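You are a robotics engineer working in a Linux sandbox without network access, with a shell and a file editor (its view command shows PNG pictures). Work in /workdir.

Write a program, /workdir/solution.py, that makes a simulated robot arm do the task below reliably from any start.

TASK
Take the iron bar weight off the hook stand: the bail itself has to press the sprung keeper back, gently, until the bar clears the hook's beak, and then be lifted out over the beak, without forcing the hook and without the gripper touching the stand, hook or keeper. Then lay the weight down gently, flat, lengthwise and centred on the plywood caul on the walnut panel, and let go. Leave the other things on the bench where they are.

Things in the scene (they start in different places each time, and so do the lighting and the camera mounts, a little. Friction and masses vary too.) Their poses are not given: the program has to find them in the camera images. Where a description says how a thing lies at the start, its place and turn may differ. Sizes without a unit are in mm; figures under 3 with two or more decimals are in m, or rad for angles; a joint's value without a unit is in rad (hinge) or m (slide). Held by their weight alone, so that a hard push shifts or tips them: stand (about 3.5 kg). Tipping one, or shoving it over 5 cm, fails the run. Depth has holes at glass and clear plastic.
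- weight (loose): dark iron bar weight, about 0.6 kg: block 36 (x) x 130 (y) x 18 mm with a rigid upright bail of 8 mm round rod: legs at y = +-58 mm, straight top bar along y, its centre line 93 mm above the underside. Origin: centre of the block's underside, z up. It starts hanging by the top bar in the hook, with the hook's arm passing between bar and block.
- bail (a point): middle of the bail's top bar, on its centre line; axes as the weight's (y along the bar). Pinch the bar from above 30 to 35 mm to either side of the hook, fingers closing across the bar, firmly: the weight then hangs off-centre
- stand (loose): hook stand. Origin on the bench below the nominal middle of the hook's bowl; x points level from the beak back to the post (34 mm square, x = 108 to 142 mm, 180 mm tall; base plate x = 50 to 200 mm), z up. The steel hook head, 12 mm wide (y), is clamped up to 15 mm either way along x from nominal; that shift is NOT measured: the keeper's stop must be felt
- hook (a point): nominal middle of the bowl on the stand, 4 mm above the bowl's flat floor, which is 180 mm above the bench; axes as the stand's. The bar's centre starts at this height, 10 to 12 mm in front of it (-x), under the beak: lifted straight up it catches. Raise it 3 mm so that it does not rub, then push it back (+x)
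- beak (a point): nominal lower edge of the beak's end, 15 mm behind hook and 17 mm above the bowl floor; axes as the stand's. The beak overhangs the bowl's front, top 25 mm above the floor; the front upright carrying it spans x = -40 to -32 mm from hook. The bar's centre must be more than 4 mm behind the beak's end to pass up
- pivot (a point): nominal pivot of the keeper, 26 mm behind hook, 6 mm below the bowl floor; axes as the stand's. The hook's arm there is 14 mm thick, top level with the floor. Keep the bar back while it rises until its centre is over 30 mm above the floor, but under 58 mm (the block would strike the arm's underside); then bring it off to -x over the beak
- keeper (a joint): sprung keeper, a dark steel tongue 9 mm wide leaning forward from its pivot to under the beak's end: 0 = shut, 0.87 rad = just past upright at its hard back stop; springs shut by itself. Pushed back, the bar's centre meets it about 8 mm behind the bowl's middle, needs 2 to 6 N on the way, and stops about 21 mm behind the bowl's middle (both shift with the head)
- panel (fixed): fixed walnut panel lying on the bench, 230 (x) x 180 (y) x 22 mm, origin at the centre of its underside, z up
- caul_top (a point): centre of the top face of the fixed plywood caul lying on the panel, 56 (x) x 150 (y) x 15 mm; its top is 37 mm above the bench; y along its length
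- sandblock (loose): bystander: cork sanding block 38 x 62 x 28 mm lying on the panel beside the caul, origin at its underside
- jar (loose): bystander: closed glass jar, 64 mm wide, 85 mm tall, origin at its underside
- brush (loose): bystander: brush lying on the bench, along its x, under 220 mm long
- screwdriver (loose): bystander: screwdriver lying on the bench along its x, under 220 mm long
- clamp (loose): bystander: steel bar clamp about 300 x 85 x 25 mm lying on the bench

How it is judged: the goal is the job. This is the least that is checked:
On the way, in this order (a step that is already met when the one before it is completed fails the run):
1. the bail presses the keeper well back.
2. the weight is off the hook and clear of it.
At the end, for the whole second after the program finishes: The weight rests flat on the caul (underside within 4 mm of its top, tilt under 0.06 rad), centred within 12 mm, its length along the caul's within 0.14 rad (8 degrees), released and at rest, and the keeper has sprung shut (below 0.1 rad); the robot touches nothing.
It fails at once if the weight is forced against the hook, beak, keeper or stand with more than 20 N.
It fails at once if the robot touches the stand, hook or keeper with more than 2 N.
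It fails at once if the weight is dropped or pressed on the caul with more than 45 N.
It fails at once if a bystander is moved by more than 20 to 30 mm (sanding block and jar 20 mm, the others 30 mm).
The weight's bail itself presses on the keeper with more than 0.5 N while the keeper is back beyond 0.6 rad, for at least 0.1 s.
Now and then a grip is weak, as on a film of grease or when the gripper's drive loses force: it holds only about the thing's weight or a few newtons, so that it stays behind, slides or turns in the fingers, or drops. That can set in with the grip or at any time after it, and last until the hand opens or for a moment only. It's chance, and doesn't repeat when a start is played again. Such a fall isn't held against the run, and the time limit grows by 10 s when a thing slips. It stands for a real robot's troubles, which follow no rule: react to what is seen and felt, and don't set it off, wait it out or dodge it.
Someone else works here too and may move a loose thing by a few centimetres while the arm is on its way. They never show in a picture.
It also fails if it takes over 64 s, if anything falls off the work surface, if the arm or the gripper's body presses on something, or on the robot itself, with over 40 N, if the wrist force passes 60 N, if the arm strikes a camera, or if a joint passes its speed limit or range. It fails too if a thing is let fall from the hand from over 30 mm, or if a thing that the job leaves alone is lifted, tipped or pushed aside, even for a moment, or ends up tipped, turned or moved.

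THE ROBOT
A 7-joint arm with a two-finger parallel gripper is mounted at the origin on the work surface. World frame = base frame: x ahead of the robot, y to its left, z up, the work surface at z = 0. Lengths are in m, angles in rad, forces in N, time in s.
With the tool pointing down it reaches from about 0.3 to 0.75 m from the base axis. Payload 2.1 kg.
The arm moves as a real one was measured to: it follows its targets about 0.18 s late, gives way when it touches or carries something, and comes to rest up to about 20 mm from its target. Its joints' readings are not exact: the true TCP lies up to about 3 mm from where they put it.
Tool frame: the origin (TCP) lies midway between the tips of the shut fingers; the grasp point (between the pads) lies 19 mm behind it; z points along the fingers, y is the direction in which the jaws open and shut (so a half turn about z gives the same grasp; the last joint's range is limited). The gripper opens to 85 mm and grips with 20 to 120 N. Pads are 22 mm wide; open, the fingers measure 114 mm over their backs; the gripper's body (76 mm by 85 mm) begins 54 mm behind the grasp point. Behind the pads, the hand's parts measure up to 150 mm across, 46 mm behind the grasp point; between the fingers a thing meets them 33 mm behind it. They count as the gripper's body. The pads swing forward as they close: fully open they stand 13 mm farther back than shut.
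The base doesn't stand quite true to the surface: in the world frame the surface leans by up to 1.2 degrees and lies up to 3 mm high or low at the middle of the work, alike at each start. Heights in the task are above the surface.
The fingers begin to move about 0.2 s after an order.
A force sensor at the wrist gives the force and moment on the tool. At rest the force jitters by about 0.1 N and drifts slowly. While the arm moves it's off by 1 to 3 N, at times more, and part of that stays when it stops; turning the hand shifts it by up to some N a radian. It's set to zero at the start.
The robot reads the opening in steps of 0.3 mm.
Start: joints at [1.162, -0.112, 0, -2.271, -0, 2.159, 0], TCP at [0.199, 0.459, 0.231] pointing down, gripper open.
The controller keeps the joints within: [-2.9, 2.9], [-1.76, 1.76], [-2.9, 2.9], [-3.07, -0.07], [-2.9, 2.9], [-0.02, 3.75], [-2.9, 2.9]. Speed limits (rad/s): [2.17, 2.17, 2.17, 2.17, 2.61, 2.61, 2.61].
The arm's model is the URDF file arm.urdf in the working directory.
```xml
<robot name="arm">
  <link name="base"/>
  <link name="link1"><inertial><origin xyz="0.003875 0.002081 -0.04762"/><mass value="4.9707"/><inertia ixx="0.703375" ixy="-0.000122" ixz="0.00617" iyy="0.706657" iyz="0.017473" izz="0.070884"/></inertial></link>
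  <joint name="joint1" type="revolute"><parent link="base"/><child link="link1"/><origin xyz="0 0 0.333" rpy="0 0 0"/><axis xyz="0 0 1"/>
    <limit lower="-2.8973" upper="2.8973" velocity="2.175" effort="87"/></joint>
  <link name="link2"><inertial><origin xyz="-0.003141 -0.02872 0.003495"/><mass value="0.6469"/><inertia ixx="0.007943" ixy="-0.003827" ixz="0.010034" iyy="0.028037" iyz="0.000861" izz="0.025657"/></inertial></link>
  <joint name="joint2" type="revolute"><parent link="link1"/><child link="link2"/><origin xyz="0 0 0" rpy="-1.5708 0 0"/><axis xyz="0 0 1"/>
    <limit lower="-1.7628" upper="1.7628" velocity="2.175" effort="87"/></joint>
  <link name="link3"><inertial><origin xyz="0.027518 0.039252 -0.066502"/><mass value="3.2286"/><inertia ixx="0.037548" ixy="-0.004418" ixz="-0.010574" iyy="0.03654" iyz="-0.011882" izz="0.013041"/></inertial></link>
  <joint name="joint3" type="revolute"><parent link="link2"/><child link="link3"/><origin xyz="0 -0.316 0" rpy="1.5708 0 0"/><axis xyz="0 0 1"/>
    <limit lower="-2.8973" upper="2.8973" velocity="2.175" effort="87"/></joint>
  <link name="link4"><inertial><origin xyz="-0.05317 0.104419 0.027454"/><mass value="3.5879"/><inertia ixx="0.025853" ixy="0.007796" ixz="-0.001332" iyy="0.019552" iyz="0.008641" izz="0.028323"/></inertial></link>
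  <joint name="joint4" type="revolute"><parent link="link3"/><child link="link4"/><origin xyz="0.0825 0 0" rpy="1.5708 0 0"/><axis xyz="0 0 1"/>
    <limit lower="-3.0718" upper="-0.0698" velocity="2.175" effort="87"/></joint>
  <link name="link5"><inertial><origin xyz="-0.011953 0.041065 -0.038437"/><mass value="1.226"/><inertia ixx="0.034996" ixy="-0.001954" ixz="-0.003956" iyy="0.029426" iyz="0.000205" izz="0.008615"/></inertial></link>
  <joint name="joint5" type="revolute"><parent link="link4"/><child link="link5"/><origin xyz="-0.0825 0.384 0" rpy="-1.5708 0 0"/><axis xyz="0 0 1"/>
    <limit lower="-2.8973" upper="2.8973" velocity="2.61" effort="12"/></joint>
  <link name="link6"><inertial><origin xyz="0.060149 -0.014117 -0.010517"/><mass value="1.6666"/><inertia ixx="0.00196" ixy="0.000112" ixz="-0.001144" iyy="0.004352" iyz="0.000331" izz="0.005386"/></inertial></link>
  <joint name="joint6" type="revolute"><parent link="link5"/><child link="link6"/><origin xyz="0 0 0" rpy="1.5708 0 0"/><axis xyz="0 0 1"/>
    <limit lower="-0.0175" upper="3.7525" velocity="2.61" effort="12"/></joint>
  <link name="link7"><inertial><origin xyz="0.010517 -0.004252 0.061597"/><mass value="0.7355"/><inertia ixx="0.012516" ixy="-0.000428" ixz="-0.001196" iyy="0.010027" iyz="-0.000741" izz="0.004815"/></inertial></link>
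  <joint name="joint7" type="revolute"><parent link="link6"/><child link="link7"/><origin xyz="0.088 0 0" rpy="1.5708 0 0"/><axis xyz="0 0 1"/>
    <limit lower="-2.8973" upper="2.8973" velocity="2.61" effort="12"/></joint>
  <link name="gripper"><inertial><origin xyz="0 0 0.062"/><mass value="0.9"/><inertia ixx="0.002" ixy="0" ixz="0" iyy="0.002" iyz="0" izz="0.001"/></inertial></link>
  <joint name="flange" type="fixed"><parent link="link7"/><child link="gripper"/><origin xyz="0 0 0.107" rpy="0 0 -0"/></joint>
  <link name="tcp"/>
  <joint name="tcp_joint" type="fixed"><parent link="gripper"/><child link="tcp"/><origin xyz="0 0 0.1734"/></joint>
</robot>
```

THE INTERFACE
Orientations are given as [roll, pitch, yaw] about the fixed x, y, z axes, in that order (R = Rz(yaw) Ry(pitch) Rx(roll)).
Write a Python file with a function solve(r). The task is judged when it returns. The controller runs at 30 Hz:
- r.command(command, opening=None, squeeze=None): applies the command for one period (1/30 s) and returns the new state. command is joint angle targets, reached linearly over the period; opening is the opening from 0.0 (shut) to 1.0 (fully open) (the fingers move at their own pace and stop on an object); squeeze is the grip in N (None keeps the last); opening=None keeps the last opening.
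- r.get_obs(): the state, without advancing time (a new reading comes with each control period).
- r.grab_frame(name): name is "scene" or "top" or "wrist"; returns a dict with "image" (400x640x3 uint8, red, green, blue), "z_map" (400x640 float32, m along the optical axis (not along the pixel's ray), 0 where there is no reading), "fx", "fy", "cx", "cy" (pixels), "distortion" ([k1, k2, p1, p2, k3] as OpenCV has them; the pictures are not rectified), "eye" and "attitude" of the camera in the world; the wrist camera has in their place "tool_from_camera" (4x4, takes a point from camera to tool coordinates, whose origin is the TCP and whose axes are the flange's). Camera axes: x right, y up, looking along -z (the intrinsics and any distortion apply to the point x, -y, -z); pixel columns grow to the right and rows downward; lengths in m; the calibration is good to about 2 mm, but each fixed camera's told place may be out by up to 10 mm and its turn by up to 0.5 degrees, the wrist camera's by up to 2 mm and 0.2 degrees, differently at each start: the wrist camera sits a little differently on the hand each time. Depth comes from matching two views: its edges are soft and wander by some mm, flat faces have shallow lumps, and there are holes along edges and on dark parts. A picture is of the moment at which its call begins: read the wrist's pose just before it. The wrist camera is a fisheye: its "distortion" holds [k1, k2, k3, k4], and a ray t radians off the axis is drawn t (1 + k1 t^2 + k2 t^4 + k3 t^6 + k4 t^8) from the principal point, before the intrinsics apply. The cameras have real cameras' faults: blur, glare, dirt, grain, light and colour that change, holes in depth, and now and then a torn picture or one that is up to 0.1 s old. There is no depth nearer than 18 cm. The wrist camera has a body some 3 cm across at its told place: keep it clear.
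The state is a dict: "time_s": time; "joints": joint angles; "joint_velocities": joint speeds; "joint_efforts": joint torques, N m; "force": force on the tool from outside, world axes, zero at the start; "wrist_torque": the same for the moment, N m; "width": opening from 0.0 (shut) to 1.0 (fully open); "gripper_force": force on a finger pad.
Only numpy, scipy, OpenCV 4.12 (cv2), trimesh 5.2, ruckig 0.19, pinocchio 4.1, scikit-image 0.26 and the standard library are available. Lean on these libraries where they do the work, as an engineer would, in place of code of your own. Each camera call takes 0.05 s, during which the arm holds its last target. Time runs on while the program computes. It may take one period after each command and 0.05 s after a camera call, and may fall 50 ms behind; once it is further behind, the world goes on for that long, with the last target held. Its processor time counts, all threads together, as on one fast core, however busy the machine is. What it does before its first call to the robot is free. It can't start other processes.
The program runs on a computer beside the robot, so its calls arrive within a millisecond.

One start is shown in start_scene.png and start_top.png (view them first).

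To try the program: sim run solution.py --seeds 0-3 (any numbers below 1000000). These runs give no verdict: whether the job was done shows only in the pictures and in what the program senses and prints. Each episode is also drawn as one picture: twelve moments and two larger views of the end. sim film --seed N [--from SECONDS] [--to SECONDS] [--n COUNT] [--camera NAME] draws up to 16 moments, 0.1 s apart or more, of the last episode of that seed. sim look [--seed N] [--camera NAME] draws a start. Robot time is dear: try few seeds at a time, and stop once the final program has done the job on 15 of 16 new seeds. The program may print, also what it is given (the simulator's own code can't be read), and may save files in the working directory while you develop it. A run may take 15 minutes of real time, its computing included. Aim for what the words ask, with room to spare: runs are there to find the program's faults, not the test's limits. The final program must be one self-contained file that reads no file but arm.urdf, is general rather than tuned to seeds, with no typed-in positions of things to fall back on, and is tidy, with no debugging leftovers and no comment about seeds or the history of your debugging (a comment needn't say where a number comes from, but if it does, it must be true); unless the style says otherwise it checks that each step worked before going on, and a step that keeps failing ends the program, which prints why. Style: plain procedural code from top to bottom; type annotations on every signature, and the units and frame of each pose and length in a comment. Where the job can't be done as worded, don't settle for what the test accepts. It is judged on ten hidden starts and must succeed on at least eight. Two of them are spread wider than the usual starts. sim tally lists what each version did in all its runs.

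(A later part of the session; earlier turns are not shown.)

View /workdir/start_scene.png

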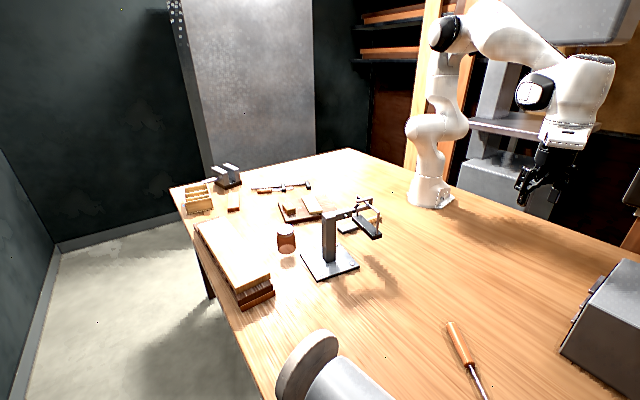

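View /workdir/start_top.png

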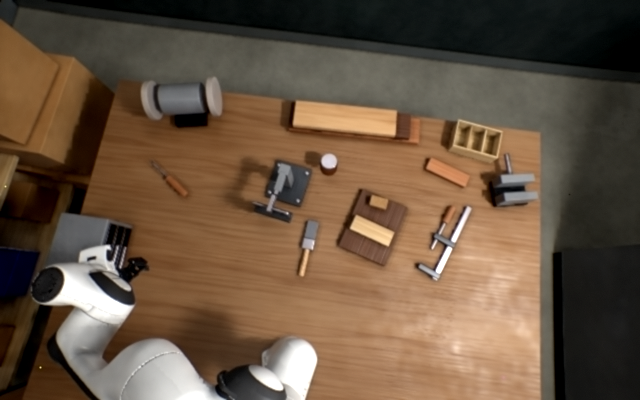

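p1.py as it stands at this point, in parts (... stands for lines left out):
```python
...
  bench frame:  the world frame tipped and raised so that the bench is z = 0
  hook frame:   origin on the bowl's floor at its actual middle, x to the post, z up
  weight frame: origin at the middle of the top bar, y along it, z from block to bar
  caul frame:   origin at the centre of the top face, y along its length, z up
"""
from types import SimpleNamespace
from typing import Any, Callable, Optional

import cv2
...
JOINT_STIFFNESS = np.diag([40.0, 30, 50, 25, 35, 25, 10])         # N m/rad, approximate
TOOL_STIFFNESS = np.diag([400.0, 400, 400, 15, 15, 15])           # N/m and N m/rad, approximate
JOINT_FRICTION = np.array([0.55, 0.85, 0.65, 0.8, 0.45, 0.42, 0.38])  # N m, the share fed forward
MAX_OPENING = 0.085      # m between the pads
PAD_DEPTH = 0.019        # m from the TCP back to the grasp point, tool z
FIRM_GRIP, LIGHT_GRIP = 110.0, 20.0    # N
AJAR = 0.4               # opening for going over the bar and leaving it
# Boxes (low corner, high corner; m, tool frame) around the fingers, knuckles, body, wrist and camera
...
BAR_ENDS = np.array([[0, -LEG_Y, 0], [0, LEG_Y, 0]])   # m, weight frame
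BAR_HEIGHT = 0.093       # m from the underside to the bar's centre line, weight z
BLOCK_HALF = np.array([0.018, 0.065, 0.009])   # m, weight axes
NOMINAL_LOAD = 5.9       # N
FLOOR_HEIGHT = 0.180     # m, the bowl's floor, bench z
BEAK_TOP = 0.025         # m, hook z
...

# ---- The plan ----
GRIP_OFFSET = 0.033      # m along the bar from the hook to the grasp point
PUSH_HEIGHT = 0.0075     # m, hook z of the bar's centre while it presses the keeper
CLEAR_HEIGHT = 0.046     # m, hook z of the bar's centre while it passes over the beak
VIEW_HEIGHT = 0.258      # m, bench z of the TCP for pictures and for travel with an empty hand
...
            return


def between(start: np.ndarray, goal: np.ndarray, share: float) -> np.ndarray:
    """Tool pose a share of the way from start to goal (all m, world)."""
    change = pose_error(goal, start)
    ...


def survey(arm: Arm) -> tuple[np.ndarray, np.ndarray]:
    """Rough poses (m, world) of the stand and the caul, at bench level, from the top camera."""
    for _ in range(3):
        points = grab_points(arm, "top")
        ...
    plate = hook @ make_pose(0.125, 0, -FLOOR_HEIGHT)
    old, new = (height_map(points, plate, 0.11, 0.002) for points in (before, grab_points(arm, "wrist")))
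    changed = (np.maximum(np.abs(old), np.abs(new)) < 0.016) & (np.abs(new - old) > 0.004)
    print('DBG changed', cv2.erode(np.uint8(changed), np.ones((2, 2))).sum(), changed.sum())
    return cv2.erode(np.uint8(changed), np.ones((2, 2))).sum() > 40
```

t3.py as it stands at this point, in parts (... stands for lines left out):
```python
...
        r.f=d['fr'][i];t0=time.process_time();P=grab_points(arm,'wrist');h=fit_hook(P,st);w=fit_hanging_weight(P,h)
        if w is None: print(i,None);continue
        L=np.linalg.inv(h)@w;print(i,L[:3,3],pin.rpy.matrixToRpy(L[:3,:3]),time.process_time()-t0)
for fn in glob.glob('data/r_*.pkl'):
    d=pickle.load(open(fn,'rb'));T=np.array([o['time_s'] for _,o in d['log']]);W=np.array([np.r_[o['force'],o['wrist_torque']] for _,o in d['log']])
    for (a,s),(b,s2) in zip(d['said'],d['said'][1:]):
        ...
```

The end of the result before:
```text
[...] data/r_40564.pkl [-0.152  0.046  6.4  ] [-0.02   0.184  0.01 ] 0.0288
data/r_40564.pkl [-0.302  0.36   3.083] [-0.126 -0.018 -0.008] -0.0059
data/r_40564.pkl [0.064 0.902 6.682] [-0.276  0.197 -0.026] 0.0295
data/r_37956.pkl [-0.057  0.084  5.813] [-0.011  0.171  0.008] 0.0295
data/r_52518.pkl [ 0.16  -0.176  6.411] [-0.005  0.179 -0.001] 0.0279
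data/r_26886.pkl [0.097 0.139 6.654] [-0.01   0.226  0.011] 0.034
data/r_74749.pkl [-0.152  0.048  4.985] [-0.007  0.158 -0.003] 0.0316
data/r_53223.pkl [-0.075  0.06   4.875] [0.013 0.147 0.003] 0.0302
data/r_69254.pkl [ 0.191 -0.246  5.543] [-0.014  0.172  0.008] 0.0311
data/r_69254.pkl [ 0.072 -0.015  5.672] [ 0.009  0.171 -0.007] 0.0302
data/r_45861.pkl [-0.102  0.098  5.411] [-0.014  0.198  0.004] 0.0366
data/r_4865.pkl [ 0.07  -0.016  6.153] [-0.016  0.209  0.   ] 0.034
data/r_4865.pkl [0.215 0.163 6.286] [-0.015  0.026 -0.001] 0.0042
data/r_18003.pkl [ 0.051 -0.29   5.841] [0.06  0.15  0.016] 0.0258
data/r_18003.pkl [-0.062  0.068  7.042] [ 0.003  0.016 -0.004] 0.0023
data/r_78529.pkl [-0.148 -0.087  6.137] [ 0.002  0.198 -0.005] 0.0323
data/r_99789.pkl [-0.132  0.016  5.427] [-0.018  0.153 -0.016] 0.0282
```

```bash
cd /workdir; python3 - <<'E'
s=open('p2.py').read()
a=s.index("def take_load");b=s.index("def let_go")
s=s[:a]+'''def take_load(arm: Arm, held: np.ndarray, height: float) -> bool:
    """Raise the pinched weight (pose: m, tool frame) by height (m, world z); True if it comes along."""
    for _ in range(12):
        arm.load += NOMINAL_LOAD / 12
        step(arm, make_pose(z=height / 12) @ arm.target)
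    settle(arm, 0.0015)
    wrench = hold(arm, 0.2) - arm.tare
    load = -wrench[2]
    lever = hand(arm)[:3, :3] @ (to_world(held, MASS_CENTRE) + SENSOR_DEPTH * UP)    # m, world axes
    odd_moment = (wrench[3:] - np.cross(lever, -load * UP)) @ hand(arm)[:3, 1]
    print('DBG load', round(load,2), round(odd_moment,3))
    if load < 0.6 * NOMINAL_LOAD or abs(odd_moment) > 0.02 * load:
        print("The weight stayed behind or turned in the fingers.")
        return False
    arm.load = min(load, 1.3 * NOMINAL_LOAD)
    return True


'''+s[b:]
s=s.replace("take_load(arm, PUSH","take_load(arm, held, PUSH").replace("take_load(arm, 0.006)","take_load(arm, held, 0.006)")
open('p2.py','w').write(s)
s=open('p1.py').read()
s=s.replace("NOMINAL_LOAD = 5.9 ","MASS_CENTRE = np.array([0, 0, -0.08])          # m, weight frame, approximate\nNOMINAL_LOAD = 5.9 ").replace("FIRM_GRIP, LIGHT_GRIP =","SENSOR_DEPTH = 0.28      # m from the TCP back to the point about which moments are read, tool z\nFIRM_GRIP, LIGHT_GRIP =")
open('p1.py','w').write(s)
E
cat > run.sh <<'E'
(cat p1.py p2.py inj.py harness.py; echo "_EV=[$2]") > dev.py; sim run dev.py --seeds $1 > out.txt;  grep -vE 'DBG (weight|caul|chan|surv|hook)|drawn' out.txt
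E
sh run.sh 14 "('DBG stop',0.55,.25,.094)"; sh run.sh 11 "('DBG rise',0.3,.7,.094)"; sh run.sh 12 "('DBG route',1.0,.3,.0905)"
```

```text
seed 14: ran (44.11 s, 0.46 s of it while the program computed)
  peaks (forces smoothed over 0.04 s; joint_speed as a share of its limit): {'wrist_N': 7.73, 'joint_speed': 0.41}
  printed:
    0.00 tag 5006
    7.03 DBG bar [-0.0132 -0.0028  0.0038] [0.0142 0.0013 0.02  ]
    9.98 DBG pinch 4.2 107.7 [-0.7901  0.3107  1.9793] [-0.0004  0.0005 -0.0005  0.001   0.0009  0.0004]
    10.98 DBG load 4.99 -0.005
    14.15 DBG stop True [0.0219 0.     0.0074] 6.0 4.78
    15.12 The bar slipped or jammed on its way past the beak.
    19.40 DBG bar [ 0.0298 -0.0047  0.0045] [-0.0868 -0.0102  0.0628]
    22.98 DBG pinch 4.6 107.4 [-0.1013  0.0637  0.4111] [-0.0002  0.0001 -0.0003 -0.0001  0.0003 -0.0007]
    24.02 DBG load 5.17 -0.085
    25.82 DBG rise 0.0284 0.0288 [-0.3727 -0.157 ] [0.5833 0.7398]
    28.85 DBG route [array([-0.1347, -0.0047]), array([-0.135,  0.125]), array([-0.0026,  0.5704])]
    35.18 DBG touch [ 0.001   0.0004  0.01    0.0016 -0.0034 -0.0006] [-0.1072  0.789   3.0101]
    35.32 The weight has turned in the fingers: levelling it.
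    39.12 DBG touch [ 0.0006  0.0008  0.0009  0.0019 -0.0027  0.0005] [-0.2292  0.4446  3.1001]
    40.22 DBG swivel [ 0.0018  0.0018 -0.0019  0.0047 -0.0072  0.001 ] [-0.7747  1.6395  7.2164]
    42.68 DBG loose 1.0 1459 464
    42.68 The weight is 1.0, 3.2, 0.2 mm from its place, skewed by -0.003 and sloping by 0.001 rad.
    42.68 Done: the weight rests on the caul.
    42.68 end
1 run
seed 11: ran (43.44 s, 0.26 s of it while the program computed)
  peaks (forces smoothed over 0.04 s; joint_speed as a share of its limit): {'wrist_N': 8.5, 'joint_speed': 0.58}
  printed:
    0.00 tag 45861
    7.92 DBG bar [-0.0152  0.0004  0.004 ] [-0.0009  0.0065 -0.009 ]
    11.28 DBG pinch 4.2 107.7 [-0.6935  0.1137  1.6752] [-0.      0.0001 -0.0005 -0.0002 -0.0002  0.0002]
    12.44 DBG load 5.62 -0.004
    15.81 DBG stop True [0.0219 0.     0.0075] 6.38 5.14
    17.64 DBG rise 0.0224 0.0242 [-0.3028 -1.668 ] [6.6642 0.9498]
    18.31 DBG bump [0.0203 0.     0.051 ] [-0.219  -0.2024 -1.2825]
    18.51 The bar slipped or jammed on its way past the beak.
    22.39 DBG bar [ 0.0242 -0.0035  0.004 ] [ 0.0204 -0.031   0.0179]
    25.34 DBG pinch 4.2 107.7 [-0.1434 -0.0279  1.5488] [-0.0002 -0.0003 -0.0007 -0.0004  0.0008  0.0007]
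    26.41 DBG load 5.36 0.003
    28.24 DBG rise 0.0235 0.0238 [-0.5826 -0.2657] [0.1787 0.7606]
    31.01 DBG route [array([-0.1349, -0.0038]), array([-0.135, -0.125]), array([ 0.1357, -0.6276])]
    38.77 DBG touch [ 0.0005 -0.0001  0.0002 -0.0008 -0.0024  0.0006] [-0.4219  1.1568  3.5751]
    42.01 DBG loose 1.0 1462 0
    42.01 The weight is -1.6, -1.2, 0.0 mm from its place, skewed by -0.006 and sloping by -0.001 rad.
    42.01 Done: the weight rests on the caul.
    42.01 end
1 run
seed 12: ran (33.62 s, 0.17 s of it while the program computed)
  peaks (forces smoothed over 0.04 s; joint_speed as a share of its limit): {'wrist_N': 8.92, 'joint_speed': 0.55}
  printed:
    0.00 tag 74749
    6.86 DBG bar [-0.0226  0.0004  0.0039] [-0.0018 -0.008  -0.0181]
    9.81 DBG pinch 4.2 107.8 [-0.4623  0.1618  1.4088] [-0.0003  0.0002 -0.0009  0.0002  0.001  -0.0006]
    10.94 DBG load 5.22 -0.01
    14.81 DBG stop True [0.0227 0.     0.007 ] 6.69 5.45
    16.64 DBG rise 0.023 0.0248 [-0.5033 -1.7532] [7.0578 1.5738]
    19.31 DBG route [array([-0.135 ,  0.0006]), array([-0.135,  0.125]), array([-0.0239,  0.4874])]
    23.98 DBG touch [-0.0002 -0.0001  0.0439  0.0009 -0.0015 -0.0013] [-1.4778 -2.4341  8.4732]
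    24.11 The weight has turned in the fingers: levelling it.
    27.77 DBG touch [-0.0005 -0.0005  0.0143  0.0003  0.0022  0.0004] [-1.4612 -0.8054  3.4036]
    28.74 DBG swivel [ 0.0005 -0.0005  0.013   0.0026 -0.0013 -0.0016] [-1.2624 -1.417   7.262 ]
    32.21 DBG loose 1.0 1524 729
    32.21 The weight is 1.8, -2.2, -0.0 mm from its place, skewed by 0.001 and sloping by 0.000 rad.
    32.21 Done: the weight rests on the caul.
    32.21 end
1 run
```

```bash
cd /workdir; python3 - <<'E'
s=open('p2.py').read()
s=s.replace('''    """Whether there is a force on the tool besides the load it should carry."""
    return np.linalg.norm(felt(arm) + arm.load * UP) > 4.0''','''    """Whether the tool meets something; a sideways touch shows more cleanly in the moment than in the force."""
    return abs(felt(arm)[2] + arm.load) > 4.0 or np.linalg.norm((arm.wrench - arm.tare)[3:]) > 0.8''')
a=s.index("        print('DBG bump'");b=s.index("def hang_point")
s=s[:a]+'''        print('DBG bump', bar_in_hook(arm.target, held, hook), felt(arm)@hook[:3,:3])
        hold(arm, 0.2)
        x = bar_in_hook(arm.target, held, hook)[0]
        if hand_is_empty(arm):
            return False
        if x < BEAK_FRONT - ROD_RADIUS:
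            move_bar(arm, held, hook, KEEP_OUT[0, 0], height, 0.06, lost_or_struck)
            return not hand_is_empty(arm)
        if not move_bar(arm, held, hook, x + 0.003, height + 0.012, 0.03, snagged):
            return False
    return False


'''+s[b:]
a=s.index("def lost_or_struck");b=s.index("def carry");los=s[a:b];s=s[:a]+s[b:]
a=s.index("def touched_down");b=s.index("def lower_to_touch");td=s[a:b];s=s[:a]+s[b:]
s=s.replace("def level_frame",los+td+"def level_frame")
a=s.index("    x, _, z = bar_in_hook(hand(arm), held, hook)");b=s.index("def take_off_hook")
s=s[:a]+'''    x, _, z = bar_in_hook(hand(arm), held, hook)    # m, hook frame
    under_beak = x < BEAK_END and z < BEAK_TOP - 0.01    # a slip can leave it outside the keeper
    if not take_load(arm, held, FIRST_LIFT):
        print("The weight stayed behind or turned in the fingers.")
    elif under_beak and not press_keeper(arm, held, hook):
        print("The bar slipped or jammed on its way to the keeper's stop.")
        move_bar(arm, held, hook, min(bar_in_hook(hand(arm), held, hook)[0], 0), z + FIRST_LIFT, 0.03)
    elif not (rise_past_beak(arm, held, hook) and pass_over_beak(arm, held, hook)):
        print("The bar slipped or jammed on its way past the beak.")
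        halt(arm)
    else:
        return True
    if not hand_is_empty(arm):
        move_bar(arm, held, hook, bar_in_hook(arm.target, held, hook)[0], ROD_RADIUS, 0.025, unloaded)
    return False


'''+s[b:]
s=s.replace('''0.02 * load:
        print("The weight stayed behind or turned in the fingers.")
''','''0.02 * load:
''')
s=s.replace('''    if held is None or not take_load(arm, held, 0.006):
''','''    if held is None or not take_load(arm, held, 0.006):
        print("The weight did not come up with the hand.")
''')
a=s.index("def turn_needed");b=s.index("def do_job");s=s[:a]+s[b:]
s=s.replace('''    above = min((caul @ make_pose(z=CARRY_HEIGHT - CAUL_HEIGHT, yaw=yaw) @ to_tool for yaw in (0, np.pi)),
                key=turn_needed(arm))
''','''    above = least_turn(arm, [caul @ make_pose(z=CARRY_HEIGHT - CAUL_HEIGHT, yaw=yaw) @ np.linalg.inv(held)
                             for yaw in (0, np.pi)])    # tool pose (m, world)
''').replace("    weight = arm.target @ held\n    to_tool = np.linalg.inv(held)\n","    weight = arm.target @ held    # m, world\n")
s=s.replace("min(grasps, key=turn_needed(arm))","least_turn(arm, grasps)    # tool pose (m, world)").replace("abs(wrist_turn(grasp)) < 2.7","abs(wrist_turn(grasp)) < MAX_TURN")
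a=s.index("    turns = {side");b=s.index("    hook, held = take_off_hook(arm, stand")
s=s[:a]+'''    side = choose_side(stand, caul)
    arm.opening = AJAR
    caul = measure_caul(arm, caul, choose_side(caul, stand))
'''+s[b:]
s=s.replace("def do_job",'''def choose_side(place: np.ndarray, other: np.ndarray) -> int:
    """The hand's side over place that leaves the last joint most room there and over other (poses: m, world)."""
    turns = {side: [abs(wrist_turn(hand_over(pose, side, 0, 0))) for pose in (place, other)] for side in (1, -1)}
    worst = {side: max(pair) for side, pair in turns.items() if pair[0] < MAX_TURN - 0.15}
    return min(worst, key=worst.get)


def do_job''')
s=s.replace("            print('DBG stop', at_stop, bar_in_hook(hand(arm), held, hook), round(force,2), round(spring.mean(),2))\n",
"            print('DBG stop', at_stop)\n            print(f\"The bar presses the keeper with {force:.1f} N, {1000 * place:.1f} mm behind the bowl's middle.\")\n")
s=s.replace("    DBG=[]\n","")
s='\n'.join(l for l in s.split('\n') if 'DBG.append' not in l)
a=s.index("            DBG=np.array");b=s.index("\n",a);s=s[:a]+"            print('DBG rise')"+s[b:]
# units and frames
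for old,c in [("    stand, caul = survey(arm)","poses (m, world)"),("        weight = find_weight(arm, caul)","pose (m, world)"),
 ("    hook, held = take_off_hook(arm, stand @ make_pose(z=FLOOR_HEIGHT), side)","poses (m): world, tool frame"),
 ("    x, y, _ = to_local(caul, arm.target[:3, 3])","m, caul frame"),("    x, y, z = to_local(caul, weight[:3, 3]) - BAR_HEIGHT * UP","m, caul frame"),
 ("    start, end = to_local(hook, weight[:3, 3])[:2], to_local(hook, caul[:3, 3])[:2]","m, hook x and y"),
 ("    gap = lower_to_touch(arm, rest, 0.055)","m, world z, above the tool pose rest (m, world)"),
 ("    for goal, tolerance in ((hover, 0.003), (grasp, 0.0008)):","tool pose (m, world), m"),
 ("    frame = level_frame(weight, 0, hook[:3, 2])","m, world"),("    start, spoke = arm.target, weight[:3, 3] - edge","m, world")]:
    assert old+"\n" in s,old; s=s.replace(old+"\n",old+"    # "+c+"\n")
s=s.replace("        x = bar_in_hook(arm.target, held, hook)[0]\n","        x = bar_in_hook(arm.target, held, hook)[0]    # m, hook frame\n",1)
s=s.replace('round the stand to above the caul; False if it drops."""','round hook to above caul (poses: m, world); False if it drops."""')
open('p2.py','w').write(s)
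s=open('p1.py').read()
s=s.replace("PUSH_HEIGHT = 0.0075     # m, hook z of the bar's centre while it presses the keeper","FIRST_LIFT = 0.0035      # m, hook z: keeps the bar off the bowl's floor while it presses the keeper")
s=s.replace("MAX_OPENING =","MAX_TURN = 2.7           # rad, as far as the last joint is asked to go\nMAX_OPENING =")
s=s.replace("def between(",'''def least_turn(arm: Arm, tools: list) -> np.ndarray:
    """Of some tool poses (m, world), the one that the last joint reaches with least turning."""
    turns = np.array([wrist_turn(tool) for tool in tools])
    return tools[np.argmin(np.abs(turns - wrist_turn(arm.target)) + 10 * (np.abs(turns) > MAX_TURN))]


def between(''')
s=s.replace('''y along its length, z up
"""''','''y along its length, z up
Throughout, hook, weight, caul and tool are the poses of these frames in the world, and held
is the weight's pose in the tool frame.
"""''')
open('p1.py','w').write(s)
E
cat p1.py p2.py | grep -v DBG > solution.py; cat solution.py
cat > t4.py <<'E'
import pickle,glob,time
exec(open('solution.py').read().replace("np.ones((2, 2))).sum() > 40","np.ones((2, 2))).sum()"))
class R:
    def get_obs(s): return dict(joints=s.f['q'])
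    def grab_frame(s,n): return s.f
r=R();arm=Arm(r=r,rays={})
for fn in glob.glob('data/r_*.pkl'):
    d=pickle.load(open(fn,'rb'));r.f=d['fr'][0];st,_=survey(arm);r.f=d['fr'][3];P=grab_points(arm,'wrist');h=fit_hook(P,st);o=[]
    for i in (4,5):
        r.f=d['fr'][i]
        for dx in([0,0,0],[.002,.002,0],[.015,0,0],[-.015,0,0],[0,.015,0],[0,-.015,0]):
            v=h[:3,:3]@dx;o.append(int(stand_has_moved(arm,make_pose(*v)@h,P+v)))
    print(o)
E

```

```bash
cd /workdir; OMP_NUM_THREADS=1 python3 t4.py; awk 'length>120' solution.py; wc solution.py
```

```text
"""Take the bar weight off the hook stand and lay it on the caul.

Lengths are in m, angles in rad, forces in N, moments in N m and times in s.
A pose is a 4x4 matrix (m), in the world frame unless its comment names another.
  tool frame:   origin at the TCP, z along the fingers, y along the jaws' travel
  bench frame:  the world frame tipped and raised so that the bench is z = 0
  hook frame:   origin on the bowl's floor at its actual middle, x to the post, z up
  weight frame: origin at the middle of the top bar, y along it, z from block to bar
  caul frame:   origin at the centre of the top face, y along its length, z up
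Throughout, hook, weight, caul and tool are the poses of these frames in the world, and held
is the weight's pose in the tool frame.
"""
from types import SimpleNamespace
from typing import Any, Callable, Optional

import cv2
import numpy as np
import pinocchio as pin
from scipy.optimize import least_squares
from scipy.spatial.transform import Rotation

# ---- The robot ----
DT = 1 / 30
MODEL = pin.buildModelFromUrdf("arm.urdf")
DATA = MODEL.createData()
TCP = MODEL.getFrameId("tcp")
JOINT_STIFFNESS = np.diag([40.0, 30, 50, 25, 35, 25, 10])         # N m/rad, approximate
TOOL_STIFFNESS = np.diag([400.0, 400, 400, 15, 15, 15])           # N/m and N m/rad, approximate
JOINT_FRICTION = np.array([0.55, 0.85, 0.65, 0.8, 0.45, 0.42, 0.38])  # N m, the share fed forward
MAX_TURN = 2.7           # rad, as far as the last joint is asked to go
MAX_OPENING = 0.085      # m between the pads
PAD_DEPTH = 0.019        # m from the TCP back to the grasp point, tool z
SENSOR_DEPTH = 0.28      # m from the TCP back to the point about which moments are read, tool z
FIRM_GRIP, LIGHT_GRIP = 110.0, 20.0    # N
AJAR = 0.4               # opening for going over the bar and leaving it
# Boxes (low corner, high corner; m, tool frame) around the fingers, knuckles, body, wrist and camera
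HAND_BOXES = np.array([[[-0.014, -0.04, -0.05], [0.014, 0.04, 0]],
                       [[-0.02, -0.07, -0.11], [0.02, 0.07, -0.05]],
                       [[-0.043, -0.043, -0.2], [0.043, 0.043, -0.07]],
                       [[-0.09, -0.09, -0.35], [0.09, 0.09, -0.2]],
                       [[-0.095, 0.0, -0.165], [-0.04, 0.042, -0.125]]])

# ---- The things ----
ROD_RADIUS = 0.004       # m
LEG_Y = 0.058            # m, weight frame
BAR_ENDS = np.array([[0, -LEG_Y, 0], [0, LEG_Y, 0]])   # m, weight frame
BAR_HEIGHT = 0.093       # m from the underside to the bar's centre line, weight z
BLOCK_HALF = np.array([0.018, 0.065, 0.009])   # m, weight axes
MASS_CENTRE = np.array([0, 0, -0.08])          # m, weight frame, approximate
NOMINAL_LOAD = 5.9       # N
FLOOR_HEIGHT = 0.180     # m, the bowl's floor, bench z
BEAK_TOP = 0.025         # m, hook z
BEAK_FRONT, BEAK_END = -0.040, 0.015           # m, hook x
KEEPER_STOP = 0.021      # m, hook x of the bar's centre with the keeper at its stop
CAUL_HEIGHT = 0.037      # m, bench z
CAUL_SIZE = np.array([0.056, 0.150])           # m, caul x and y

# ---- The plan ----
GRIP_OFFSET = 0.033      # m along the bar from the hook to the grasp point
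FIRST_LIFT = 0.0035      # m, hook z: keeps the bar off the bowl's floor while it presses the keeper
CLEAR_HEIGHT = 0.046     # m, hook z of the bar's centre while it passes over the beak
VIEW_HEIGHT = 0.258      # m, bench z of the TCP for pictures and for travel with an empty hand
CARRY_HEIGHT = 0.245     # m, bench z of the bar on the way to the caul
KEEP_OUT = np.array([[-0.135, -0.125], [0.26, 0.125]])   # m, hook x and y: the carried weight stays outside
ATTEMPTS = 4

# A template is a list of patches (x0, x1, y0, y1, z0, z1), in m: over that rectangle of the
# thing's own frame, the highest surface lies between z0 and z1 above the bench.
STAND_FAR = [(-0.02, 0.14, -0.007, 0.007, 0.165, 0.22), (-0.026, 0.006, -0.062, 0.062, 0.09, 0.22),
             (0.025, 0.09, 0.02, 0.045, -1.0, 0.1), (0.025, 0.09, -0.045, -0.02, -1.0, 0.1),
             (-0.11, -0.065, -0.07, 0.07, -0.02, 0.1)]
STAND_NEAR = [(-0.04, 0.015, -0.006, 0.006, 0.198, 0.22), (0.035, 0.11, -0.006, 0.006, 0.172, 0.195)]
CAUL = [(-0.028, 0.028, -0.075, 0.075, 0.030, 0.046),
        (0.033, 0.058, -0.075, 0.075, 0.013, 0.030), (-0.058, -0.033, -0.075, 0.075, 0.013, 0.030)]
WEIGHT_UPRIGHT = [(-0.003, 0.003, 0.035, 0.06, 0.075, 0.15), (-0.003, 0.003, -0.06, -0.035, 0.075, 0.15),
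                  (0.009, 0.02, -0.05, 0.05, -1.0, 0.07), (-0.02, -0.009, -0.05, 0.05, -1.0, 0.07)]
# For the weight on its side, heights count from whatever it lies on.
WEIGHT_LYING = [(-0.003, 0.003, -0.055, 0.055, 0.004, 0.07), (0.078, 0.088, -0.06, 0.06, 0.015, 0.08),
                (0.005, 0.06, 0.055, 0.061, 0.004, 0.07), (0.005, 0.06, -0.061, -0.055, 0.004, 0.07),
                (0.01, 0.06, -0.048, 0.048, -1.0, 0.004)]

UNSEEN = -0.5            # m, height given to a cell without a reading
UP = np.array([0.0, 0.0, 1.0])
Arm = SimpleNamespace    # the robot's handle and the tracking loop's state, made by start_arm


# ---- Geometry ----

def make_pose(x: float = 0, y: float = 0, z: float = 0,
              roll: float = 0, pitch: float = 0, yaw: float = 0) -> np.ndarray:
    """Pose from a position (m) and fixed-axis angles (rad), in the caller's frame."""
    pose = np.eye(4)
    pose[:3, :3] = pin.rpy.rpyToMatrix(float(roll), float(pitch), float(yaw))
    pose[:3, 3] = x, y, z
    return pose


def to_local(pose: np.ndarray, points: np.ndarray) -> np.ndarray:
    """Points (m, world) in the frame of pose."""
    return (points - pose[:3, 3]) @ pose[:3, :3]


def to_world(pose: np.ndarray, points: np.ndarray) -> np.ndarray:
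    """Points (m, frame of pose) in the world frame."""
    return points @ pose[:3, :3].T + pose[:3, 3]


def tool_pose(joints: np.ndarray) -> np.ndarray:
    """Pose of the tool (m, world) at these joint angles."""
    pin.framesForwardKinematics(MODEL, DATA, joints)
    return DATA.oMf[TCP].homogeneous.copy()


def jacobian(joints: np.ndarray) -> np.ndarray:
    """Jacobian at the TCP, world axes."""
    return pin.computeFrameJacobian(MODEL, DATA, joints, TCP, pin.LOCAL_WORLD_ALIGNED)


def pose_error(goal: np.ndarray, pose: np.ndarray) -> np.ndarray:
    """Shift (m) and rotation vector (rad) from pose to goal, world axes."""
    return np.r_[goal[:3, 3] - pose[:3, 3], pin.log3(goal[:3, :3] @ pose[:3, :3].T)]


def displaced(pose: np.ndarray, change: np.ndarray) -> np.ndarray:
    """Pose (m, world) after a shift (m) and a turn about its origin (rad), world axes."""
    result = pose.copy()
    result[:3, 3] += change[:3]
    result[:3, :3] = pin.exp3(change[3:]) @ pose[:3, :3]
    return result


def inverse_kinematics(goal: np.ndarray, joints: np.ndarray) -> np.ndarray:
    """Nearby joint angles that put the tool at goal (m, world); joint 3 stays put."""
    for _ in range(20):
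        error = pose_error(goal, tool_pose(joints))
        if np.linalg.norm(error) < 1e-6:
            break
        jac = jacobian(joints)
        jac[:, 2] = 0
        joints = joints + jac.T @ np.linalg.solve(jac @ jac.T + 1e-4 * np.eye(6), error)
    return joints


def hand_over(frame: np.ndarray, side: int, along: float, height: float) -> np.ndarray:
    """Tool pose (m, world) pointing down frame's z, its jaws along frame's x.

    The TCP is at y = side * along, z = height (m, in frame); the camera is towards -side * y.
    """
    return frame @ make_pose(0, side * along, height, np.pi, 0, side * np.pi / 2)


def wrist_turn(tool: np.ndarray) -> float:
    """Angle of the last joint for a tool pose (m, world) that points down."""
    turn = np.arctan2(tool[1, 3], tool[0, 3]) - np.arctan2(tool[1, 0], tool[0, 0])
    return (turn + np.pi) % (2 * np.pi) - np.pi


# ---- Motion ----

def start_arm(r: Any) -> Arm:
    obs = r.get_obs()
    joints = np.array(obs["joints"])
    return Arm(r=r, obs=obs, rays={}, opening=1.0, squeeze=FIRM_GRIP,
               target=tool_pose(joints),    # wanted tool pose (m, world)
               wanted=[joints] * 5,         # the latest wanted joint angles, oldest first
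               expected=joints,             # where an arm with lag but no friction would be
               trim=np.zeros(7),            # integral of the tracking error
               load=0.0,                    # weight carried, fed forward
               wrench=np.zeros(6),          # smoothed force and moment, world axes
               tare=np.zeros(6))


def step(arm: Arm, target: np.ndarray) -> None:
    """Track a tool pose (m, world) for one period, making up for friction and sag."""
    wanted = inverse_kinematics(target, arm.wanted[-1])
    speed = (wanted - arm.wanted[-1]) / DT
    margin = np.minimum(wanted - MODEL.lowerPositionLimit, MODEL.upperPositionLimit - wanted)
    if margin.min() < 0.03 or np.any(np.abs(speed) > 0.9 * MODEL.velocityLimit):
        raise RuntimeError("the path leaves the arm's reach")
    arm.target = target
    arm.wanted = arm.wanted[1:] + [wanted]
    arm.expected = arm.expected + (arm.wanted[0] - arm.expected) / 3
    error = arm.expected - arm.obs["joints"]
    arm.trim = np.clip(arm.trim + 4.0 * DT * np.clip(error, -0.015, 0.015), -0.08, 0.08)
    jac = jacobian(wanted)
    torque = JOINT_FRICTION * np.tanh((speed + 4.0 * error) / 0.005) + jac[2] * arm.load
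    lead = np.linalg.solve(JOINT_STIFFNESS + jac.T @ TOOL_STIFFNESS @ jac, torque)
    arm.obs = arm.r.command(wanted + 0.6 * error + arm.trim + lead, arm.opening, arm.squeeze)
    arm.wrench = arm.wrench + 0.5 * (np.r_[arm.obs["force"], arm.obs["wrist_torque"]] - arm.wrench)


def hand(arm: Arm) -> np.ndarray:
    """Measured tool pose (m, world)."""
    return tool_pose(arm.obs["joints"])


def felt(arm: Arm) -> np.ndarray:
    """Force on the tool since the last tare, world axes."""
    return (arm.wrench - arm.tare)[:3]


def hold(arm: Arm, duration: float) -> np.ndarray:
    """Stay at the target; return the mean force and moment, world axes."""
    readings = []
    for _ in range(round(duration / DT)):
        step(arm, arm.target)
        readings.append(arm.wrench)
    return np.mean(readings, axis=0)


def halt(arm: Arm) -> None:
    """Make the place where the tool is now its target."""
    arm.target = hand(arm)
    wanted = inverse_kinematics(arm.target, arm.wanted[-1])
    arm.wanted, arm.expected = [wanted] * len(arm.wanted), wanted


def settle(arm: Arm, tolerance: float) -> None:
    """Wait, for up to 1.2 s, until the TCP rests within tolerance (m) of its target."""
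    for _ in range(36):
        step(arm, arm.target)
        error = pose_error(arm.target, hand(arm))
        if (np.linalg.norm(error[:3]) < tolerance and np.linalg.norm(error[3:]) < 10 * tolerance
                and np.abs(arm.obs["joint_velocities"]).max() < 0.012):
            return


def least_turn(arm: Arm, tools: list) -> np.ndarray:
    """Of some tool poses (m, world), the one that the last joint reaches with least turning."""
    turns = np.array([wrist_turn(tool) for tool in tools])
    return tools[np.argmin(np.abs(turns - wrist_turn(arm.target)) + 10 * (np.abs(turns) > MAX_TURN))]


def between(start: np.ndarray, goal: np.ndarray, share: float) -> np.ndarray:
    """Tool pose a share of the way from start to goal (all m, world)."""
    change = pose_error(goal, start)
    twist = wrist_turn(goal) - wrist_turn(start)
    extra_turn = 0.0
    if abs(wrist_turn(displaced(start, change / 2)) - wrist_turn(start) - twist / 2) > np.pi / 2:
        extra_turn = 2 * np.pi * np.sign(twist)    # the short way round passes the last joint's limit
    return displaced(start, share * change) @ make_pose(yaw=share * extra_turn)


def move(arm: Arm, goal: np.ndarray, speed: float, stop: Optional[Callable[[Arm], bool]] = None) -> bool:
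    """Go straight to a tool pose (m, world) at about speed (m/s); False if stop cut it short."""
    start = arm.target
    path = [arm.wanted[-1]]
    for share in np.arange(1, 13) / 12:
        path.append(inverse_kinematics(between(start, goal, share), path[-1]))
    joint_time = 12 * (np.abs(np.diff(path, axis=0)) / (0.45 * MODEL.velocityLimit)).max()
    count = round((0.3 + max(np.linalg.norm(goal[:3, 3] - start[:3, 3]) / speed, joint_time)) / DT)
    for elapsed in np.arange(1, count + 1) / count:
        step(arm, between(start, goal, elapsed ** 2 * (3 - 2 * elapsed)))
        if stop is not None and stop(arm):
            halt(arm)
            return False
    return True


# ---- Vision ----

def grab_points(arm: Arm, camera: str) -> np.ndarray:
    """A camera's depth readings as points (m, world)."""
    tool = tool_pose(arm.r.get_obs()["joints"])
    frame = arm.r.grab_frame(camera)
    depth = frame["z_map"]
    if camera not in arm.rays:
        pixels = np.indices(depth.shape, float)[::-1].reshape(2, -1).T.reshape(-1, 1, 2).copy()
        matrix = np.array([[frame["fx"], 0, frame["cx"]], [0, frame["fy"], frame["cy"]], [0, 0, 1]])
        lens = cv2.fisheye if camera == "wrist" else cv2
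        flat = lens.undistortPoints(pixels, matrix, np.asarray(frame["distortion"], float))[:, 0]
        arm.rays[camera] = np.c_[flat[:, 0], -flat[:, 1], -np.ones(len(flat))].reshape(*depth.shape, 3)
    valid = depth > 0
    if camera == "wrist":
        eye = tool @ frame["tool_from_camera"]    # camera pose (m, world)
        spread = cv2.dilate(depth, None) - cv2.erode(np.where(valid, depth, np.float32(9)), None)
        valid &= spread < 0.012                   # drops readings smeared across an edge
    else:
        eye = make_pose(*frame["eye"], *frame["attitude"])
    return to_world(eye, arm.rays[camera][valid] * depth[valid, None])


def fit_bench(points: np.ndarray) -> np.ndarray:
    """Pose of the bench frame (m, world) from points (m, world)."""
    low = points[::7][np.abs(points[::7, 2]) < 0.04]
    if len(low) < 200:
        raise RuntimeError("the camera does not see the bench")
    design = np.c_[low[:, :2], np.ones(len(low))]
    plane = np.array([0, 0, np.percentile(low[:, 2], 25)])
    for tolerance in (0.010, 0.008, 0.006, 0.005, 0.005):    # m
        near = np.abs(design @ plane - low[:, 2]) < tolerance
        plane = np.linalg.lstsq(design[near], low[near, 2], rcond=None)[0]
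    return make_pose(z=plane[2], roll=plane[1], pitch=-plane[0])


def height_map(points: np.ndarray, around: np.ndarray, reach: float, cell: float) -> np.ndarray:
    """Highest z (m, frame of around) of points (m, world) per cell (m), out to reach (m)."""
    half = round(reach / cell)
    size = 2 * half + 1
    local = to_local(around, points)
    local = local[(np.abs(local[:, 0]) < half * cell) & (np.abs(local[:, 1]) < half * cell)]
    column, row = (np.round(local[:, :2] / cell).astype(int) + half).T
    heights = np.full(size * size, UNSEEN, np.float32)
    np.maximum.at(heights, row * size + column, local[:, 2].astype(np.float32))
    return heights.reshape(size, size)


def match_template(heights: np.ndarray, around: np.ndarray, cell: float, template: list,
                   yaws: np.ndarray) -> tuple[np.ndarray, float]:
< truncated lines 310-676 >
...  print(f"The bar presses the keeper with {force:.1f} N, {1000 * place:.1f} mm behind the bowl's middle.")
            return force > 1.0
        if force > 10.0 or unloaded(arm):
            return False
        speed = np.interp(place, [0.004, 0.014], [0.018, 0.006])    # m/s
        step(arm, nudged(arm.target, hook, speed * DT, 0))
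    return False


def rise_past_beak(arm: Arm, held: np.ndarray, hook: np.ndarray) -> bool:
    """Raise the bar between beak and keeper, giving way to both; False if it slips or jams."""
    most_push = max(-felt(arm) @ hook[:3, 0] - 0.6, 2.0)    # N, a little more than the spring needs
    ahead = bar_in_hook(arm.target, held, hook)[0] - bar_in_hook(hand(arm), held, hook)[0]    # m, hook x
    step(arm, nudged(arm.target, hook, -ahead - 0.0007, 0))
    for _ in range(round(6 / DT)):
        if bar_in_hook(arm.target, held, hook)[2] >= CLEAR_HEIGHT:
            return (arm.tare - hold(arm, 0.2))[2] > 0.7 * arm.load
        push, _, pull = -(felt(arm) + arm.load * UP) @ hook[:3, :3]
        if hand_is_empty(arm) or np.hypot(push, pull) > 13.0:
            return False
        if snagged(arm):    # caught under the beak's edge
            step(arm, nudged(arm.target, hook, 0.003 * DT, -0.005 * DT))
        else:
            step(arm, nudged(arm.target, hook, -0.002 * max(push - most_push, 0) * DT, 0.022 * DT))
    return False


def pass_over_beak(arm: Arm, held: np.ndarray, hook: np.ndarray) -> bool:
    """Bring the raised bar off to -x; a bar that has sagged in the fingers and meets the beak goes higher."""
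    for height in CLEAR_HEIGHT + 0.012 * np.arange(4):    # m, hook z
        x = bar_in_hook(arm.target, held, hook)[0]    # m, hook frame
        if (move_bar(arm, held, hook, min(x, BEAK_END - 0.004), height, 0.02, bumped)
                and move_bar(arm, held, hook, KEEP_OUT[0, 0], height, 0.11, bumped)):
            return not hand_is_empty(arm)
        hold(arm, 0.2)
        x = bar_in_hook(arm.target, held, hook)[0]
        if hand_is_empty(arm):
            return False
        if x < BEAK_FRONT - ROD_RADIUS:
            move_bar(arm, held, hook, KEEP_OUT[0, 0], height, 0.06, lost_or_struck)
            return not hand_is_empty(arm)
        if not move_bar(arm, held, hook, x + 0.003, height + 0.012, 0.03, snagged):
            return False
    return False


def hang_point(weight: np.ndarray, hook: np.ndarray) -> float:
    """Where along its bar (m, weight y) the weight hangs on the hook (poses: m, world)."""
    return to_local(weight, to_world(hook, bar_in_hook(weight, np.eye(4), hook)))[1]


def grip_on_hook(arm: Arm, hook: np.ndarray, weight: np.ndarray, side: int,
                 seen: np.ndarray) -> Optional[np.ndarray]:
    """Pinch the bar beside the hook; return the weight's pose (m, tool frame).

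    The poses of hook and weight were found in the points seen (all m, world).
    """
    along = hang_point(weight, hook) + side * GRIP_OFFSET / (weight[:3, 1] @ hook[:3, 1])    # m, weight y
    up = hook[:3, 2] - 0.5 * (weight[:3, 1] @ hook[:3, 2]) * weight[:3, 1]    # leans halfway with a sloping bar
    grasp = hand_over(level_frame(weight, along, up / np.linalg.norm(up)), side, 0, -PAD_DEPTH)
    hover = nudged(grasp, hook, 0, BEAK_TOP + 0.01 - to_local(hook, grasp[:3, 3])[2])
    arm.tare = arm.wrench
    for goal, tolerance in ((hover, 0.003), (grasp, 0.0008)):    # tool pose (m, world), m
        arrived = move(arm, goal, 0.07, bumped)
        settle(arm, tolerance)
        if not arrived or stand_has_moved(arm, hook, seen):
            print("The stand or the weight is no longer where it was seen.")
            return None
    return pinch(arm, weight, FIRM_GRIP)


def unhook(arm: Arm, held: np.ndarray, hook: np.ndarray) -> bool:
    """Bring the held weight (pose: m, tool frame) clear of the hook (pose: m, world).

    On False, whatever is still between the fingers is back where it can be let go.
    """
    x, _, z = bar_in_hook(hand(arm), held, hook)    # m, hook frame
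    under_beak = x < BEAK_END and z < BEAK_TOP - 0.01    # a slip can leave it outside the keeper
    if not take_load(arm, held, FIRST_LIFT):
        print("The weight stayed behind or turned in the fingers.")
    elif under_beak and not press_keeper(arm, held, hook):
        print("The bar slipped or jammed on its way to the keeper's stop.")
        move_bar(arm, held, hook, min(bar_in_hook(hand(arm), held, hook)[0], 0), z + FIRST_LIFT, 0.03)
    elif not (rise_past_beak(arm, held, hook) and pass_over_beak(arm, held, hook)):
        print("The bar slipped or jammed on its way past the beak.")
        halt(arm)
    else:
        return True
    if not hand_is_empty(arm):
        move_bar(arm, held, hook, bar_in_hook(arm.target, held, hook)[0], ROD_RADIUS, 0.025, unloaded)
    return False


def take_off_hook(arm: Arm, hook: np.ndarray, side: int) -> tuple[np.ndarray, Optional[np.ndarray]]:
    """Get the weight off the hook (rough pose: m, world).

    Returns the hook's pose (m, world) and the weight's (m, tool frame; None if it has fallen off).
    """
    for attempt in range(ATTEMPTS):
        hook, weight, seen = measure_hook(arm, hook, side)
        if weight is None and attempt == 0:
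            raise RuntimeError("no weight is seen on the hook")
        if weight is None:
            return hook, None
        if side * hang_point(weight, hook) > 0.008:    # a leg is in the fingers' way
            side = -side
            continue
        held = grip_on_hook(arm, hook, weight, side, seen)
        if held is not None and unhook(arm, held, hook):
            return hook, held
        let_go(arm)
    raise RuntimeError("the weight does not come off the hook")


# ---- Onto the caul ----

def route_cost(route: list) -> float:
    """Length (m) of a route of points (m, hook x and y), heavily penalised near the stand."""
    cost = 0.0
    for start, end in zip(route, route[1:]):
        line = np.linspace(start, end, 40)
        intrusion = np.minimum(line - KEEP_OUT[0], KEEP_OUT[1] - line).min(axis=1).clip(0)
        cost += 0.02 + np.linalg.norm(end - start) * (1 + 2e5 * np.mean(intrusion ** 2))
    return cost


def carry(arm: Arm, held: np.ndarray, hook: np.ndarray, caul: np.ndarray) -> bool:
    """Carry the weight (pose: m, tool frame) round hook to above caul (poses: m, world); False if it drops."""
    weight = arm.target @ held    # m, world
    above = least_turn(arm, [caul @ make_pose(z=CARRY_HEIGHT - CAUL_HEIGHT, yaw=yaw) @ np.linalg.inv(held)
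                             for yaw in (0, np.pi)])    # tool pose (m, world)
    start, end = to_local(hook, weight[:3, 3])[:2], to_local(hook, caul[:3, 3])[:2]    # m, hook x and y
    corners = [KEEP_OUT[pick, [0, 1]] for pick in ([0, 0], [0, 1], [1, 1], [1, 0])]
    detours = [[]] + [[a] for a in corners] + [[a, b] for a in corners for b in corners]
    route = min(([start, *detour, end] for detour in detours), key=route_cost)
    goals = [make_pose(*to_world(hook, np.r_[corner, CARRY_HEIGHT - FLOOR_HEIGHT]) - weight[:3, 3]) @ arm.target
             for corner in route[1:-1]]
    for goal in goals + [above]:
        if not move(arm, goal, 0.22, lost_or_struck):
            hold(arm, 0.4)
            if hand_is_empty(arm):
                print("The weight dropped on the way to the caul.")
                return False
            if not move(arm, goal, 0.1, lost_or_struck) and not hand_is_empty(arm):
                raise RuntimeError("something blocks the way to the caul")
    return not hand_is_empty(arm)


def lower_to_touch(arm: Arm, rest: np.ndarray, free_to: float) -> float:
    """Lower the weight until it touches; return the tool's height (m, world z) above rest.

    rest is the tool's expected pose then (m, world); the way is clear to free_to (m) above it.
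    """
    move(arm, make_pose(z=free_to) @ rest, 0.1, hand_is_empty)
    hold(arm, 0.25)
    arm.tare = hold(arm, 0.15)
    for _ in range(round(6 / DT)):
        gap = pose_error(hand(arm), rest)[2]
        if touched_down(arm) or hand_is_empty(arm):
            halt(arm)
            if (hold(arm, 0.15) - arm.tare)[2] > 1.5 or hand_is_empty(arm):
                return gap
        if gap < -0.012:
            break
        step(arm, make_pose(z=-np.interp(gap, [0.005, 0.025], [0.008, 0.035]) * DT) @ arm.target)
    raise RuntimeError("the caul is not felt where it was seen")


def lay_down(arm: Arm, held: np.ndarray, caul: np.ndarray) -> None:
    """Lower the weight (pose: m, tool frame) from above the caul (pose: m, world) until the caul bears it."""
    rest = nudged(arm.target, caul, 0, BAR_HEIGHT - to_local(caul, (arm.target @ held)[:3, 3])[2])
    gap = lower_to_touch(arm, rest, 0.055)    # m, world z, above the tool pose rest (m, world)
    if gap > 0.006 and not hand_is_empty(arm) and abs(held[0, 3]) > 0.015:
        print("The weight has turned in the fingers: levelling it.")
        droop = np.sign(held[0, 3]) * min(gap / (BLOCK_HALF[1] + abs(held[0, 3])), 0.5)    # rad about tool y
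        rest = rest @ make_pose(z=-PAD_DEPTH) @ make_pose(pitch=droop) @ make_pose(z=PAD_DEPTH)
        move(arm, make_pose(z=0.008) @ arm.target, 0.05)
        move(arm, make_pose(z=gap + 0.012) @ rest, 0.008)
        lower_to_touch(arm, rest, min(gap + 0.012, 0.035))
        arm.squeeze = LIGHT_GRIP    # lets it swivel flat
        for _ in range(round(2 / DT)):
            if felt(arm)[2] > arm.load + 2.0 or pose_error(hand(arm), rest)[2] < -0.003:
                break
            step(arm, make_pose(z=-0.008 * DT) @ arm.target)
        halt(arm)
    if hand_is_empty(arm):
        print("The weight dropped above the caul.")
    arm.load = 0.0
    hold(arm, 0.1)


def lies_well(weight: np.ndarray, caul: np.ndarray) -> bool:
    """Whether the weight is flat, lengthwise and centred on the caul (poses: m, world)."""
    x, y, z = to_local(caul, weight[:3, 3]) - BAR_HEIGHT * UP    # m, caul frame
    skew, _, slope = weight[:3, 1] @ caul[:3, :3]
    print(f"The weight is {1000 * x:.1f}, {1000 * y:.1f}, {1000 * z:.1f} mm from its place, "
          f"skewed by {skew:.3f} and sloping by {slope:.3f} rad.")
    return np.hypot(x, y) < 0.008 and abs(z) < 0.003 and abs(skew) < 0.08 and abs(slope) < 0.04


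# ---- After a drop or a poor landing ----

def clearance(tool: np.ndarray, hook: np.ndarray) -> float:
    """Distance (m) between the hand and the middle line of the stand's arm (poses: m, world)."""
    line = np.r_[np.linspace([BEAK_FRONT, 0, -0.01], [0.16, 0, -0.01], 20),
                 np.linspace([BEAK_FRONT, 0, BEAK_TOP], [BEAK_END, 0, BEAK_TOP], 6),
                 np.linspace([0.125, 0, -FLOOR_HEIGHT], [0.125, 0, 0], 18)]    # m, hook frame
    local = to_local(tool, to_world(hook, line))[:, None]
    return np.linalg.norm(local - np.clip(local, HAND_BOXES[:, 0], HAND_BOXES[:, 1]), axis=2).min()


def grip_loose(arm: Arm, weight: np.ndarray, hook: np.ndarray, depth: float, squeeze: float) -> Optional[np.ndarray]:
    """Pinch the middle of the bar, depth (m) behind the fingertips, leaning clear of the stand.

    The poses of weight and hook are in the world; returns the weight's pose (m, tool frame).
    """
    frame = level_frame(weight, 0, hook[:3, 2])    # m, world
    for lean in (0, 0.25, -0.25, 0.5, -0.5):    # rad about the bar
        grasps = [hand_over(frame @ make_pose(pitch=lean), side, 0, -depth) for side in (1, -1)]
        grasps = [grasp for grasp in grasps if abs(wrist_turn(grasp)) < MAX_TURN
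                  and min(clearance(grasp @ make_pose(z=-back), hook) for back in (0, 0.05, 0.1, 0.15)) > 0.02]
        if grasps:
            break
    else:
        raise RuntimeError("the weight lies too near the stand to be gripped")
    grasp = least_turn(arm, grasps)    # tool pose (m, world)
    move(arm, grasp @ make_pose(z=(grasp[2, 3] - VIEW_HEIGHT) / np.cos(lean)), 0.3)
    move(arm, grasp @ make_pose(z=-0.04), 0.2)
    settle(arm, 0.003)
    arm.tare = arm.wrench
    move(arm, grasp, 0.06, bumped)
    settle(arm, 0.001)
    return pinch(arm, weight, squeeze)


def pick_up(arm: Arm, weight: np.ndarray, hook: np.ndarray) -> Optional[np.ndarray]:
    """Lift the upright weight (pose: m, world) to carrying height; return its pose (m, tool frame)."""
    held = grip_loose(arm, weight, hook, PAD_DEPTH, FIRM_GRIP)
    if held is None or not take_load(arm, held, 0.006):
        print("The weight did not come up with the hand.")
        return None
    move(arm, arm.target @ make_pose(z=(CARRY_HEIGHT - weight[2, 3]) / arm.target[2, 2]), 0.15, hand_is_empty)
    return None if hand_is_empty(arm) else held


def stand_up(arm: Arm, weight: np.ndarray, hook: np.ndarray) -> None:
    """Right a weight on its side (poses: m, world): swing the lightly held bar up round the block's edge."""
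    print("The weight lies on its side.")
    lower_face = -np.sign(weight[2, 0])    # along weight x
    edge = to_world(weight, np.array([lower_face * BLOCK_HALF[0], 0, -BAR_HEIGHT]))    # m, world
    headroom = to_local(hook, weight[:3, 3])[2] + FLOOR_HEIGHT    # m, bench z of the bar
    if grip_loose(arm, weight, hook, min(headroom - 0.002, PAD_DEPTH), LIGHT_GRIP) is None:
        return
    start, spoke = arm.target, weight[:3, 3] - edge    # m, world
    swing = -lower_face * np.arccos(weight[2, 2]) * weight[:3, 1]    # rad, world axes
    for share in np.linspace(0, 1, round(2 / DT)):
        step(arm, make_pose(*pin.exp3(share * swing) @ spoke - spoke) @ start)
    hold(arm, 0.3)


# ---- The job ----

def choose_side(place: np.ndarray, other: np.ndarray) -> int:
    """The hand's side over place that leaves the last joint most room there and over other (poses: m, world)."""
    turns = {side: [abs(wrist_turn(hand_over(pose, side, 0, 0))) for pose in (place, other)] for side in (1, -1)}
    worst = {side: max(pair) for side, pair in turns.items() if pair[0] < MAX_TURN - 0.15}
    return min(worst, key=worst.get)


def do_job(arm: Arm) -> None:
    stand, caul = survey(arm)    # poses (m, world)
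    side = choose_side(stand, caul)
    arm.opening = AJAR
    caul = measure_caul(arm, caul, choose_side(caul, stand))
    hook, held = take_off_hook(arm, stand @ make_pose(z=FLOOR_HEIGHT), side)    # poses (m): world, tool frame
    for _ in range(ATTEMPTS + 1):
        if held is not None and carry(arm, held, hook, caul):
            lay_down(arm, held, caul)
        let_go(arm)
        weight = find_weight(arm, caul)    # pose (m, world)
        if lies_well(weight, caul):
            return
        held = None
        if weight[2, 2] > 0.7:
            held = pick_up(arm, weight, hook)
        else:
            stand_up(arm, weight, hook)
    raise RuntimeError("the weight does not end up well placed on the caul")


def solve(r: Any) -> None:
    cv2.setNumThreads(1)
    try:
        do_job(start_arm(r))
        print("Done: the weight rests on the caul.")
    except RuntimeError as reason:
        print(f"Stopped: {reason}.")
```

```text
[0, 24, 324, 297, 669, 578, 0, 38, 333, 111, 462, 460]
[0, 24, 319, 284, 650, 875, 0, 17, 318, 266, 424, 576]
[0, 10, 293, 348, 644, 552, 9, 2, 285, 142, 416, 500]
[0, 10, 276, 294, 684, 863, 4, 1, 290, 275, 428, 592]
[0, 6, 301, 333, 658, 608, 5, 0, 295, 134, 424, 509]
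[0, 16, 347, 322, 663, 537, 0, 31, 357, 129, 455, 451]
[0, 8, 238, 239, 565, 799, 2, 2, 248, 275, 380, 464]
[1, 31, 332, 315, 670, 601, 1, 39, 333, 124, 456, 463]
[0, 20, 338, 302, 698, 532, 1, 29, 340, 114, 453, 456]
[0, 24, 323, 328, 701, 579, 0, 27, 307, 130, 442, 498]
[0, 24, 322, 321, 695, 554, 3, 41, 325, 125, 452, 491]
[0, 14, 313, 276, 654, 891, 3, 30, 336, 254, 434, 537]
[1, 14, 341, 290, 670, 802, 6, 9, 307, 285, 411, 584]
[1, 7, 287, 268, 636, 498, 3, 3, 290, 108, 422, 470]
[3, 8, 307, 326, 661, 553, 4, 9, 318, 122, 415, 499]
  972  6505 48111 solution.py
```

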